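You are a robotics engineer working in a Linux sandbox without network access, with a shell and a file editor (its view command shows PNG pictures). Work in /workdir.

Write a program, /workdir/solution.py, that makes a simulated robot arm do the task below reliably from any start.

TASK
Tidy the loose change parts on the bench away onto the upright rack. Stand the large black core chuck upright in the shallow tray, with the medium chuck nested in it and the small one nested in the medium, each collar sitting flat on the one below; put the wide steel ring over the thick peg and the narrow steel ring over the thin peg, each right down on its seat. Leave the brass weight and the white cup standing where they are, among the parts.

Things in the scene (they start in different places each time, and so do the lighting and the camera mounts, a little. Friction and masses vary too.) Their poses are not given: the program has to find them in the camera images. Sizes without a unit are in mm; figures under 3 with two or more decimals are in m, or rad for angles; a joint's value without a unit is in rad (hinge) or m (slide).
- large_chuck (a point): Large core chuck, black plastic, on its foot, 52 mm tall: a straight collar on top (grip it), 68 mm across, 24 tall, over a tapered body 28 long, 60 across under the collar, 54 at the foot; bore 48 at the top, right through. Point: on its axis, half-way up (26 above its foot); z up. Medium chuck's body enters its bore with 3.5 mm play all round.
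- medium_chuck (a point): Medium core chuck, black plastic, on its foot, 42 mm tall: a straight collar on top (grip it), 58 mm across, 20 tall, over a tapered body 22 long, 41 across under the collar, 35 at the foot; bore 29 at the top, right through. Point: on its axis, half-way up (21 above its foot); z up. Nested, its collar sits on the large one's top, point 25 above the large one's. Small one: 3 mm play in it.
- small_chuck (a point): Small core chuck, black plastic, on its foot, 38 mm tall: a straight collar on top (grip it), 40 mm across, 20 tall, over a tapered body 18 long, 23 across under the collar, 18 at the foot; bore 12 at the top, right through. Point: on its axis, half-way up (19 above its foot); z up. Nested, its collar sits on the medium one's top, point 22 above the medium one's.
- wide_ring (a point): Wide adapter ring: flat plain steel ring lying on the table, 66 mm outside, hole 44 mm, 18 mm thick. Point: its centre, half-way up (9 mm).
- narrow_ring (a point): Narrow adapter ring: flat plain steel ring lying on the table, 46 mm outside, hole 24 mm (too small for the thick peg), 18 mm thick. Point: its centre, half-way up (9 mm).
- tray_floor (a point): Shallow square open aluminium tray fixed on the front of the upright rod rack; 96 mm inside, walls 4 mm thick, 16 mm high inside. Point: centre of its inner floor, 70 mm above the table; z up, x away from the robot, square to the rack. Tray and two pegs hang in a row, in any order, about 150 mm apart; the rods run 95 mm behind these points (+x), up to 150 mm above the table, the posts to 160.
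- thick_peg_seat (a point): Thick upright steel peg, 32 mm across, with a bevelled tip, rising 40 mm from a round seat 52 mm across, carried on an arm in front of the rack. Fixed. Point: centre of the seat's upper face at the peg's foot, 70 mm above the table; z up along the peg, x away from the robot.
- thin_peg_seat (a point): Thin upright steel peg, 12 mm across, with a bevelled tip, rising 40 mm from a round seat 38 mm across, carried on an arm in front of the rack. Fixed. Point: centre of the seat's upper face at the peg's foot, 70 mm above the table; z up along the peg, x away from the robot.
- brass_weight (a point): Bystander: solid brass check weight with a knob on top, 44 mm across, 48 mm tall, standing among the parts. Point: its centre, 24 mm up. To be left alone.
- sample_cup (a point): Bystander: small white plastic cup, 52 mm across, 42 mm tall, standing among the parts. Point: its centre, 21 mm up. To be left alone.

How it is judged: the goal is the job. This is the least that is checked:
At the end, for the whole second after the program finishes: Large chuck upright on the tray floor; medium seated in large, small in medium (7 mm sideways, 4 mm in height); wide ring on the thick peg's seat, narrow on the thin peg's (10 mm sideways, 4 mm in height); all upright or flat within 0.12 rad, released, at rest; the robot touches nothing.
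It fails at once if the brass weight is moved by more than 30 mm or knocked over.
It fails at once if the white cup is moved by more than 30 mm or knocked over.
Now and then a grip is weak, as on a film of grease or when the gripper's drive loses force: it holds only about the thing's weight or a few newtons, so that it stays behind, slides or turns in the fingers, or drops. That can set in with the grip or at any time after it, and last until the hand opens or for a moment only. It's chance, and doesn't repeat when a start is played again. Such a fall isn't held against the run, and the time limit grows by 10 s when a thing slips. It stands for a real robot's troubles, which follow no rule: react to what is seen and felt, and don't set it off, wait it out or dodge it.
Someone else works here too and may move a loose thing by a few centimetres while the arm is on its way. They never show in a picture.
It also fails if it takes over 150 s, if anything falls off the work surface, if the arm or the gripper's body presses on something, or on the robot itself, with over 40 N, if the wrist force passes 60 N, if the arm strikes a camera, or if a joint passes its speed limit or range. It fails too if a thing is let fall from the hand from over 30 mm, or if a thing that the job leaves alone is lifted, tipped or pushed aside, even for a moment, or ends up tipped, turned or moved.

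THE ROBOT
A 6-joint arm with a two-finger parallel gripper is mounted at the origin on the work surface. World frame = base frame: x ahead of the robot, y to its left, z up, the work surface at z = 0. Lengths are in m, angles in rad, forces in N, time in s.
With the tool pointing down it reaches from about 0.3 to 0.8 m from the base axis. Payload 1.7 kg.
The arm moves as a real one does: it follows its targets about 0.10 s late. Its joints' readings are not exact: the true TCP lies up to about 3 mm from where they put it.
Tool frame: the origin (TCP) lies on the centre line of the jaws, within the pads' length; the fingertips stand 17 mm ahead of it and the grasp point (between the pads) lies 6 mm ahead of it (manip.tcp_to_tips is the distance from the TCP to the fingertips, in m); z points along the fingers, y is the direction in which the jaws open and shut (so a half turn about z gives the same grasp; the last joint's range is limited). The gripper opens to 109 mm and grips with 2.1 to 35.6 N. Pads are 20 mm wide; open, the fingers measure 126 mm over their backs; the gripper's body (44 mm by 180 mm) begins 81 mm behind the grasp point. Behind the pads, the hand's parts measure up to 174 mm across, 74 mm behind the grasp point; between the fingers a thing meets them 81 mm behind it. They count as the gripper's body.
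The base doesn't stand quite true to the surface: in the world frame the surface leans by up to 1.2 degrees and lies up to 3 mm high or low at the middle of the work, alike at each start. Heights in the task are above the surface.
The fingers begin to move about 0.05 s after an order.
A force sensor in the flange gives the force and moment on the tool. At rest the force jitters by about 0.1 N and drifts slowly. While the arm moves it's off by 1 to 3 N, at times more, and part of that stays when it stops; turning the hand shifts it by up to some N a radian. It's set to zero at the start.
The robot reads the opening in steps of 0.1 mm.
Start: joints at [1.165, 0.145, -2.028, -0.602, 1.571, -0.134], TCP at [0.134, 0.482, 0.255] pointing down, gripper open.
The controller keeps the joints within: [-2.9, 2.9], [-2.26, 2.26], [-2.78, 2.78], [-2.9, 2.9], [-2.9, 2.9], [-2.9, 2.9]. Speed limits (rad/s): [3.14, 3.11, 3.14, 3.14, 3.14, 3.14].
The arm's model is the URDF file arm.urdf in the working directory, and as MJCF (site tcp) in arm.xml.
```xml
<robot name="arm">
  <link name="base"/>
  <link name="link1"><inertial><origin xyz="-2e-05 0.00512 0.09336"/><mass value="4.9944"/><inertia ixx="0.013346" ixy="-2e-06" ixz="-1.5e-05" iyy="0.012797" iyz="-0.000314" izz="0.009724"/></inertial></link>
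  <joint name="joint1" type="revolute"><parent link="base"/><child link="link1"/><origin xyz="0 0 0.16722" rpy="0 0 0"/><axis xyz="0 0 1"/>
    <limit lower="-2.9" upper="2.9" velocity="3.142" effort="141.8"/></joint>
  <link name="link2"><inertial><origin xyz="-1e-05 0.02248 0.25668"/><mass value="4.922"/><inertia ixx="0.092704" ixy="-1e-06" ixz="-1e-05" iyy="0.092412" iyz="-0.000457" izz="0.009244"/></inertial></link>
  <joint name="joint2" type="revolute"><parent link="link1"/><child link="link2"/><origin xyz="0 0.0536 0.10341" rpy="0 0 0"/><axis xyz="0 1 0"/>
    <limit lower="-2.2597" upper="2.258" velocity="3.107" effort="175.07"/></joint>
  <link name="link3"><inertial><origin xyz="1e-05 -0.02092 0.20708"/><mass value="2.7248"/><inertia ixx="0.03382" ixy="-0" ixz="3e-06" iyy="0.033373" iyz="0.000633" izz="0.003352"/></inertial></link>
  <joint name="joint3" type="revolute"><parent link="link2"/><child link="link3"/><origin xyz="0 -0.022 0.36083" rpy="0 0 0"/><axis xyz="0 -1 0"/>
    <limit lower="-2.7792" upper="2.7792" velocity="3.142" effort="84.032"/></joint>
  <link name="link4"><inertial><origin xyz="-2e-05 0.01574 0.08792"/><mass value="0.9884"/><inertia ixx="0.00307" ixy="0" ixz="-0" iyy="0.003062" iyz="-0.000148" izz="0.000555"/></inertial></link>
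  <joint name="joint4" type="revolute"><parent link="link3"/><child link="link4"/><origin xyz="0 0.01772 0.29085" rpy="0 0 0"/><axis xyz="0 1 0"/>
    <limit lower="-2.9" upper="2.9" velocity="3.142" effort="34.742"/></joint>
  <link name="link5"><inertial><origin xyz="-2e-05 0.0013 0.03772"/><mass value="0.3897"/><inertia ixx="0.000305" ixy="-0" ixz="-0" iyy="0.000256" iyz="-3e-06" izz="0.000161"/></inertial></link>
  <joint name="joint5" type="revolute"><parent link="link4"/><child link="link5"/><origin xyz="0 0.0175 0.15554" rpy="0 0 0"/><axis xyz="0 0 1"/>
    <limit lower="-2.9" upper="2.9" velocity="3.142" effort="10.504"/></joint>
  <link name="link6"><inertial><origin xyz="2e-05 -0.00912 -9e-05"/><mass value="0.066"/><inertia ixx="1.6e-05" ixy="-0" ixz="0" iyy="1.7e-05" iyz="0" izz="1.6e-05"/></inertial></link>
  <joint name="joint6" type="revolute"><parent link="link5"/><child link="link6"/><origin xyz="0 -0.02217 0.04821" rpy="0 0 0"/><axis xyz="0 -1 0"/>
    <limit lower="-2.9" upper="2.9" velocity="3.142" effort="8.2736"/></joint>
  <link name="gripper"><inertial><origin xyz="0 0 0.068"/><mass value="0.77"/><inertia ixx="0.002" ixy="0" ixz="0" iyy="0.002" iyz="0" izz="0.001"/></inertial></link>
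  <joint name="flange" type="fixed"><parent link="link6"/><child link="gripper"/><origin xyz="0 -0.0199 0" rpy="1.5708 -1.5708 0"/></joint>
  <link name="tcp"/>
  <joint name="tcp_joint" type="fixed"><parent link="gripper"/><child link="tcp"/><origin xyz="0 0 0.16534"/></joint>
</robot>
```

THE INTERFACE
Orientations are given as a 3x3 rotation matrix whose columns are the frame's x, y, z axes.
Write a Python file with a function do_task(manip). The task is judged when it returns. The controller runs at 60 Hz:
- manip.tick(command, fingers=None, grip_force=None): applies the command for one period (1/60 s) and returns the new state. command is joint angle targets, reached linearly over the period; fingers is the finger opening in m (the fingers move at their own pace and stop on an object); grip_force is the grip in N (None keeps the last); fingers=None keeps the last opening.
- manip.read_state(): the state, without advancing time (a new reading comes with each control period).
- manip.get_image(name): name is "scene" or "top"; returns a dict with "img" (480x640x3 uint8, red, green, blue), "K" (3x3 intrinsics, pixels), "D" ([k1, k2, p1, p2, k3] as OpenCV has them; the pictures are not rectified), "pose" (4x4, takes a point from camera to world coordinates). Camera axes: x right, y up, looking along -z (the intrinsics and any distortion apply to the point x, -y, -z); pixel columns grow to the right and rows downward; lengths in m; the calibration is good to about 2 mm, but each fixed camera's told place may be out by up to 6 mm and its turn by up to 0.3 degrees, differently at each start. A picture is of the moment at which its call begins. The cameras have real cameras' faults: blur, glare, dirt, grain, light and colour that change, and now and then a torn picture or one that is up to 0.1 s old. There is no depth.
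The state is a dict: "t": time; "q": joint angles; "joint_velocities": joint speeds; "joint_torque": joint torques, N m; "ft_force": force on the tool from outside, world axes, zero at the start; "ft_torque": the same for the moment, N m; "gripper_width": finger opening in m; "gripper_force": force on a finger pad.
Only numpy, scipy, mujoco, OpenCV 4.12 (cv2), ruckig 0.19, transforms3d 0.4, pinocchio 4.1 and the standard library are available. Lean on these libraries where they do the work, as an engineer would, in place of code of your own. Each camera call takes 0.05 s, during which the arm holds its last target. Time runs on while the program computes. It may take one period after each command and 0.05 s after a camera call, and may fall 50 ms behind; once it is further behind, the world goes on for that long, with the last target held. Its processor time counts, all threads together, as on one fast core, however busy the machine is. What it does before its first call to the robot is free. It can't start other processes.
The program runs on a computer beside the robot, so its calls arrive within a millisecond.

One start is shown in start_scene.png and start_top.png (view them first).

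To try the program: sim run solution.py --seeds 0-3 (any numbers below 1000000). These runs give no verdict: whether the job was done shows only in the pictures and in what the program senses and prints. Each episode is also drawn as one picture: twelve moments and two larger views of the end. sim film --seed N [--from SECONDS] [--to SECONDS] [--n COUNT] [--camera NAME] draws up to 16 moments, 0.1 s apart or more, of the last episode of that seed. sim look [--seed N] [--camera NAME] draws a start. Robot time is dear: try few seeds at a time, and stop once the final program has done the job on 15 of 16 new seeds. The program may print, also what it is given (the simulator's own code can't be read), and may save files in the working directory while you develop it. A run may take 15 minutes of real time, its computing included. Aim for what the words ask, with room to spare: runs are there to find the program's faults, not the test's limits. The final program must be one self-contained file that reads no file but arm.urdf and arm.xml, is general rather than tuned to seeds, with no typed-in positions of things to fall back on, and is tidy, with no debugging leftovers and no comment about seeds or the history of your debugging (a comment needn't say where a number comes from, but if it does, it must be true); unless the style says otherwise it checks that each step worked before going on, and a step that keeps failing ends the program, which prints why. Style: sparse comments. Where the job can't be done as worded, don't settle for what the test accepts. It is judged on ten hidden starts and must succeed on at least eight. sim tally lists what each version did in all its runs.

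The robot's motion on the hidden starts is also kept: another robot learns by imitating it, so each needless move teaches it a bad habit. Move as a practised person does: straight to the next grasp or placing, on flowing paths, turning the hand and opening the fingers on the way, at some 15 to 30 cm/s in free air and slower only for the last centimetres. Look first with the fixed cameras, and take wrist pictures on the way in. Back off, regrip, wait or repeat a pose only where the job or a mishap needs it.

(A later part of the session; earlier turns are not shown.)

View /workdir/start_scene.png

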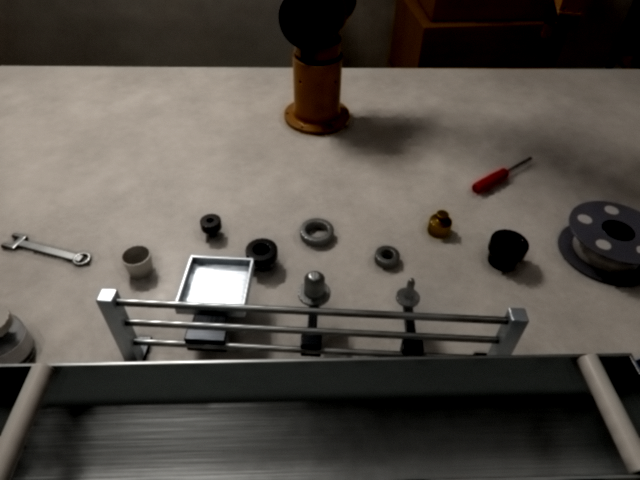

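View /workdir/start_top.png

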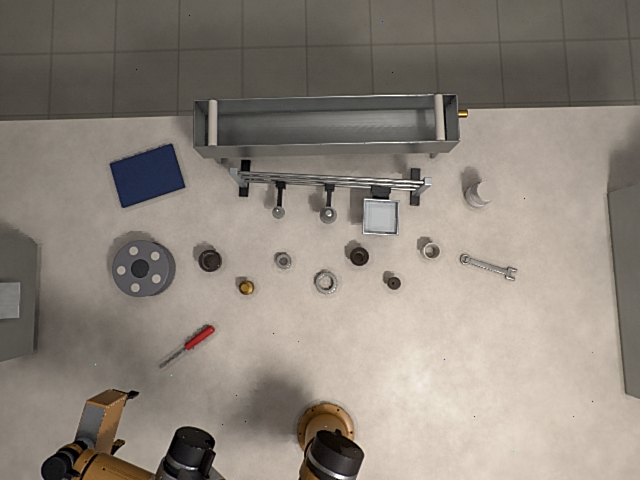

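```bash
cd /workdir; sim look --seed 0 --camera foo; cat > z.py <<'E'
import pickle,glob,cv2,numpy as np
fs=sorted(glob.glob('data/cap_*.pkl'))
d=pickle.load(open(fs[15],'rb'))
a=np.mean([x['img'] for x in d['top']],0)[160:310,190:450]; b=np.mean([x['img'] for x in d['scene']],0)[180:370,110:530]
g=lambda x:(255*(x/255)**0.7).astype(np.uint8)
cv2.imwrite('pics/z.png',np.vstack([cv2.resize(g(a),(1820,1050),interpolation=cv2.INTER_CUBIC),cv2.resize(g(b),(1820,823),interpolation=cv2.INTER_CUBIC)])[...,::-1])
for f in fs:
    d=pickle.load(open(f,'rb'))
    for n in d:
        I=np.array([x['img'] for x in d[n]],float); m=np.median(I,0)
        print(n,np.round(I.mean((1,2,3))),np.round(np.abs(I-m).mean((1,2,3)),1),np.ptp([x['pose'] for x in d[n]],axis=0).max(),end=' | ')
    print()
E
python z.py
```

View /workdir/pics/z.png

```text
scene [127. 127. 127. 127. 128.] [2.5 2.4 2.  2.4 2.6] 0.0 | top [113. 113. 113. 113. 111.] [3.1 2.8 2.8 3.  3.3] 0.0 | 
scene [140. 140. 139. 140. 141.] [2.9 2.8 2.3 2.8 3.1] 0.0 | top [127. 128. 120. 127. 127.] [0.7 1.4 6.4 0.7 0.7] 0.0 | 
scene [117. 117. 116. 116. 116.] [3.2 2.9 2.7 2.8 3.4] 0.0 | top [152. 157. 157. 162. 156.] [5.2 0.3 0.3 5.4 1.2] 0.0 | 
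scene [152. 153. 156. 158. 155.] [11.   9.8  9.5  9.8 11.2] 0.0 | top [135. 135. 134. 135. 135.] [0.3 0.3 1.7 0.3 0.3] 0.0 | 
scene [133. 133. 133. 132. 133.] [0.9 0.9 0.9 0.9 0.9] 0.0 | top [129. 123. 130. 129. 129.] [4.4 5.4 4.  3.7 3.8] 0.0 | 
scene [126. 127. 127. 127. 126.] [2.1 2.1 1.9 2.1 2.1] 0.0 | top [157. 157. 157. 159. 157.] [0.3 0.3 0.3 2.1 0.3] 0.0 | 
scene [85. 85. 85. 85. 85.] [1.  1.  0.9 1.  1. ] 0.0 | top [125. 128. 128. 128. 132.] [2.7 0.7 0.2 0.6 4.5] 0.0 | 
scene [116. 116. 117. 118. 117.] [6.1 5.  5.  5.3 6. ] 0.0 | top [123. 122. 123. 123. 118.] [4.  3.4 3.4 3.8 4.4] 0.0 | 
scene [145. 145. 145. 145. 145.] [0.6 0.6 0.6 0.6 0.6] 0.0 | top [188. 191. 191. 191. 191.] [4.4 3.8 3.7 3.8 3.7] 0.0 | 
scene [160. 160. 160. 160. 160.] [0.4 0.4 0.4 0.4 0.4] 0.0 | top [ 97.  98. 102. 103. 102.] [5.7 5.  4.  5.1 5.3] 0.0 | 
scene [92. 92. 92. 92. 92.] [0.6 0.6 0.6 0.6 0.6] 0.0 | top [206. 205. 207. 201. 203.] [12.1 11.1 10.  11.9 13.1] 0.0 | 
scene [121. 121. 121. 121. 121.] [0.6 0.6 0.6 0.6 0.6] 0.0 | top [142. 142. 142. 142. 136.] [0.8 0.8 0.8 0.8 5.7] 0.0 | 
scene [152. 152. 152. 152. 152.] [1.3 1.1 1.1 1.2 1.3] 0.0 | top [138. 142. 136. 142. 138.] [0.6 2.6 2.7 3.4 0.9] 0.0 | 
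scene [145. 145. 146. 145. 146.] [0.6 0.6 0.6 0.6 0.6] 0.0 | top [107. 104. 106. 111. 106.] [2.4 3.  2.4 5.  2.3] 0.0 | 
scene [129. 130. 125. 122. 123.] [18.6 16.1 14.8 15.7 17.8] 0.0 | top [132. 133. 126. 135. 130.] [12.9 11.8  9.9 11.6 12.2] 0.0 | 
scene [91. 91. 91. 92. 92.] [2.3 2.  1.9 2.  2.2] 0.0 | top [126. 126. 126. 128. 126.] [0.6 0.6 0.6 2.  0.6] 0.0 | 
refused: cameras: scene, top
```

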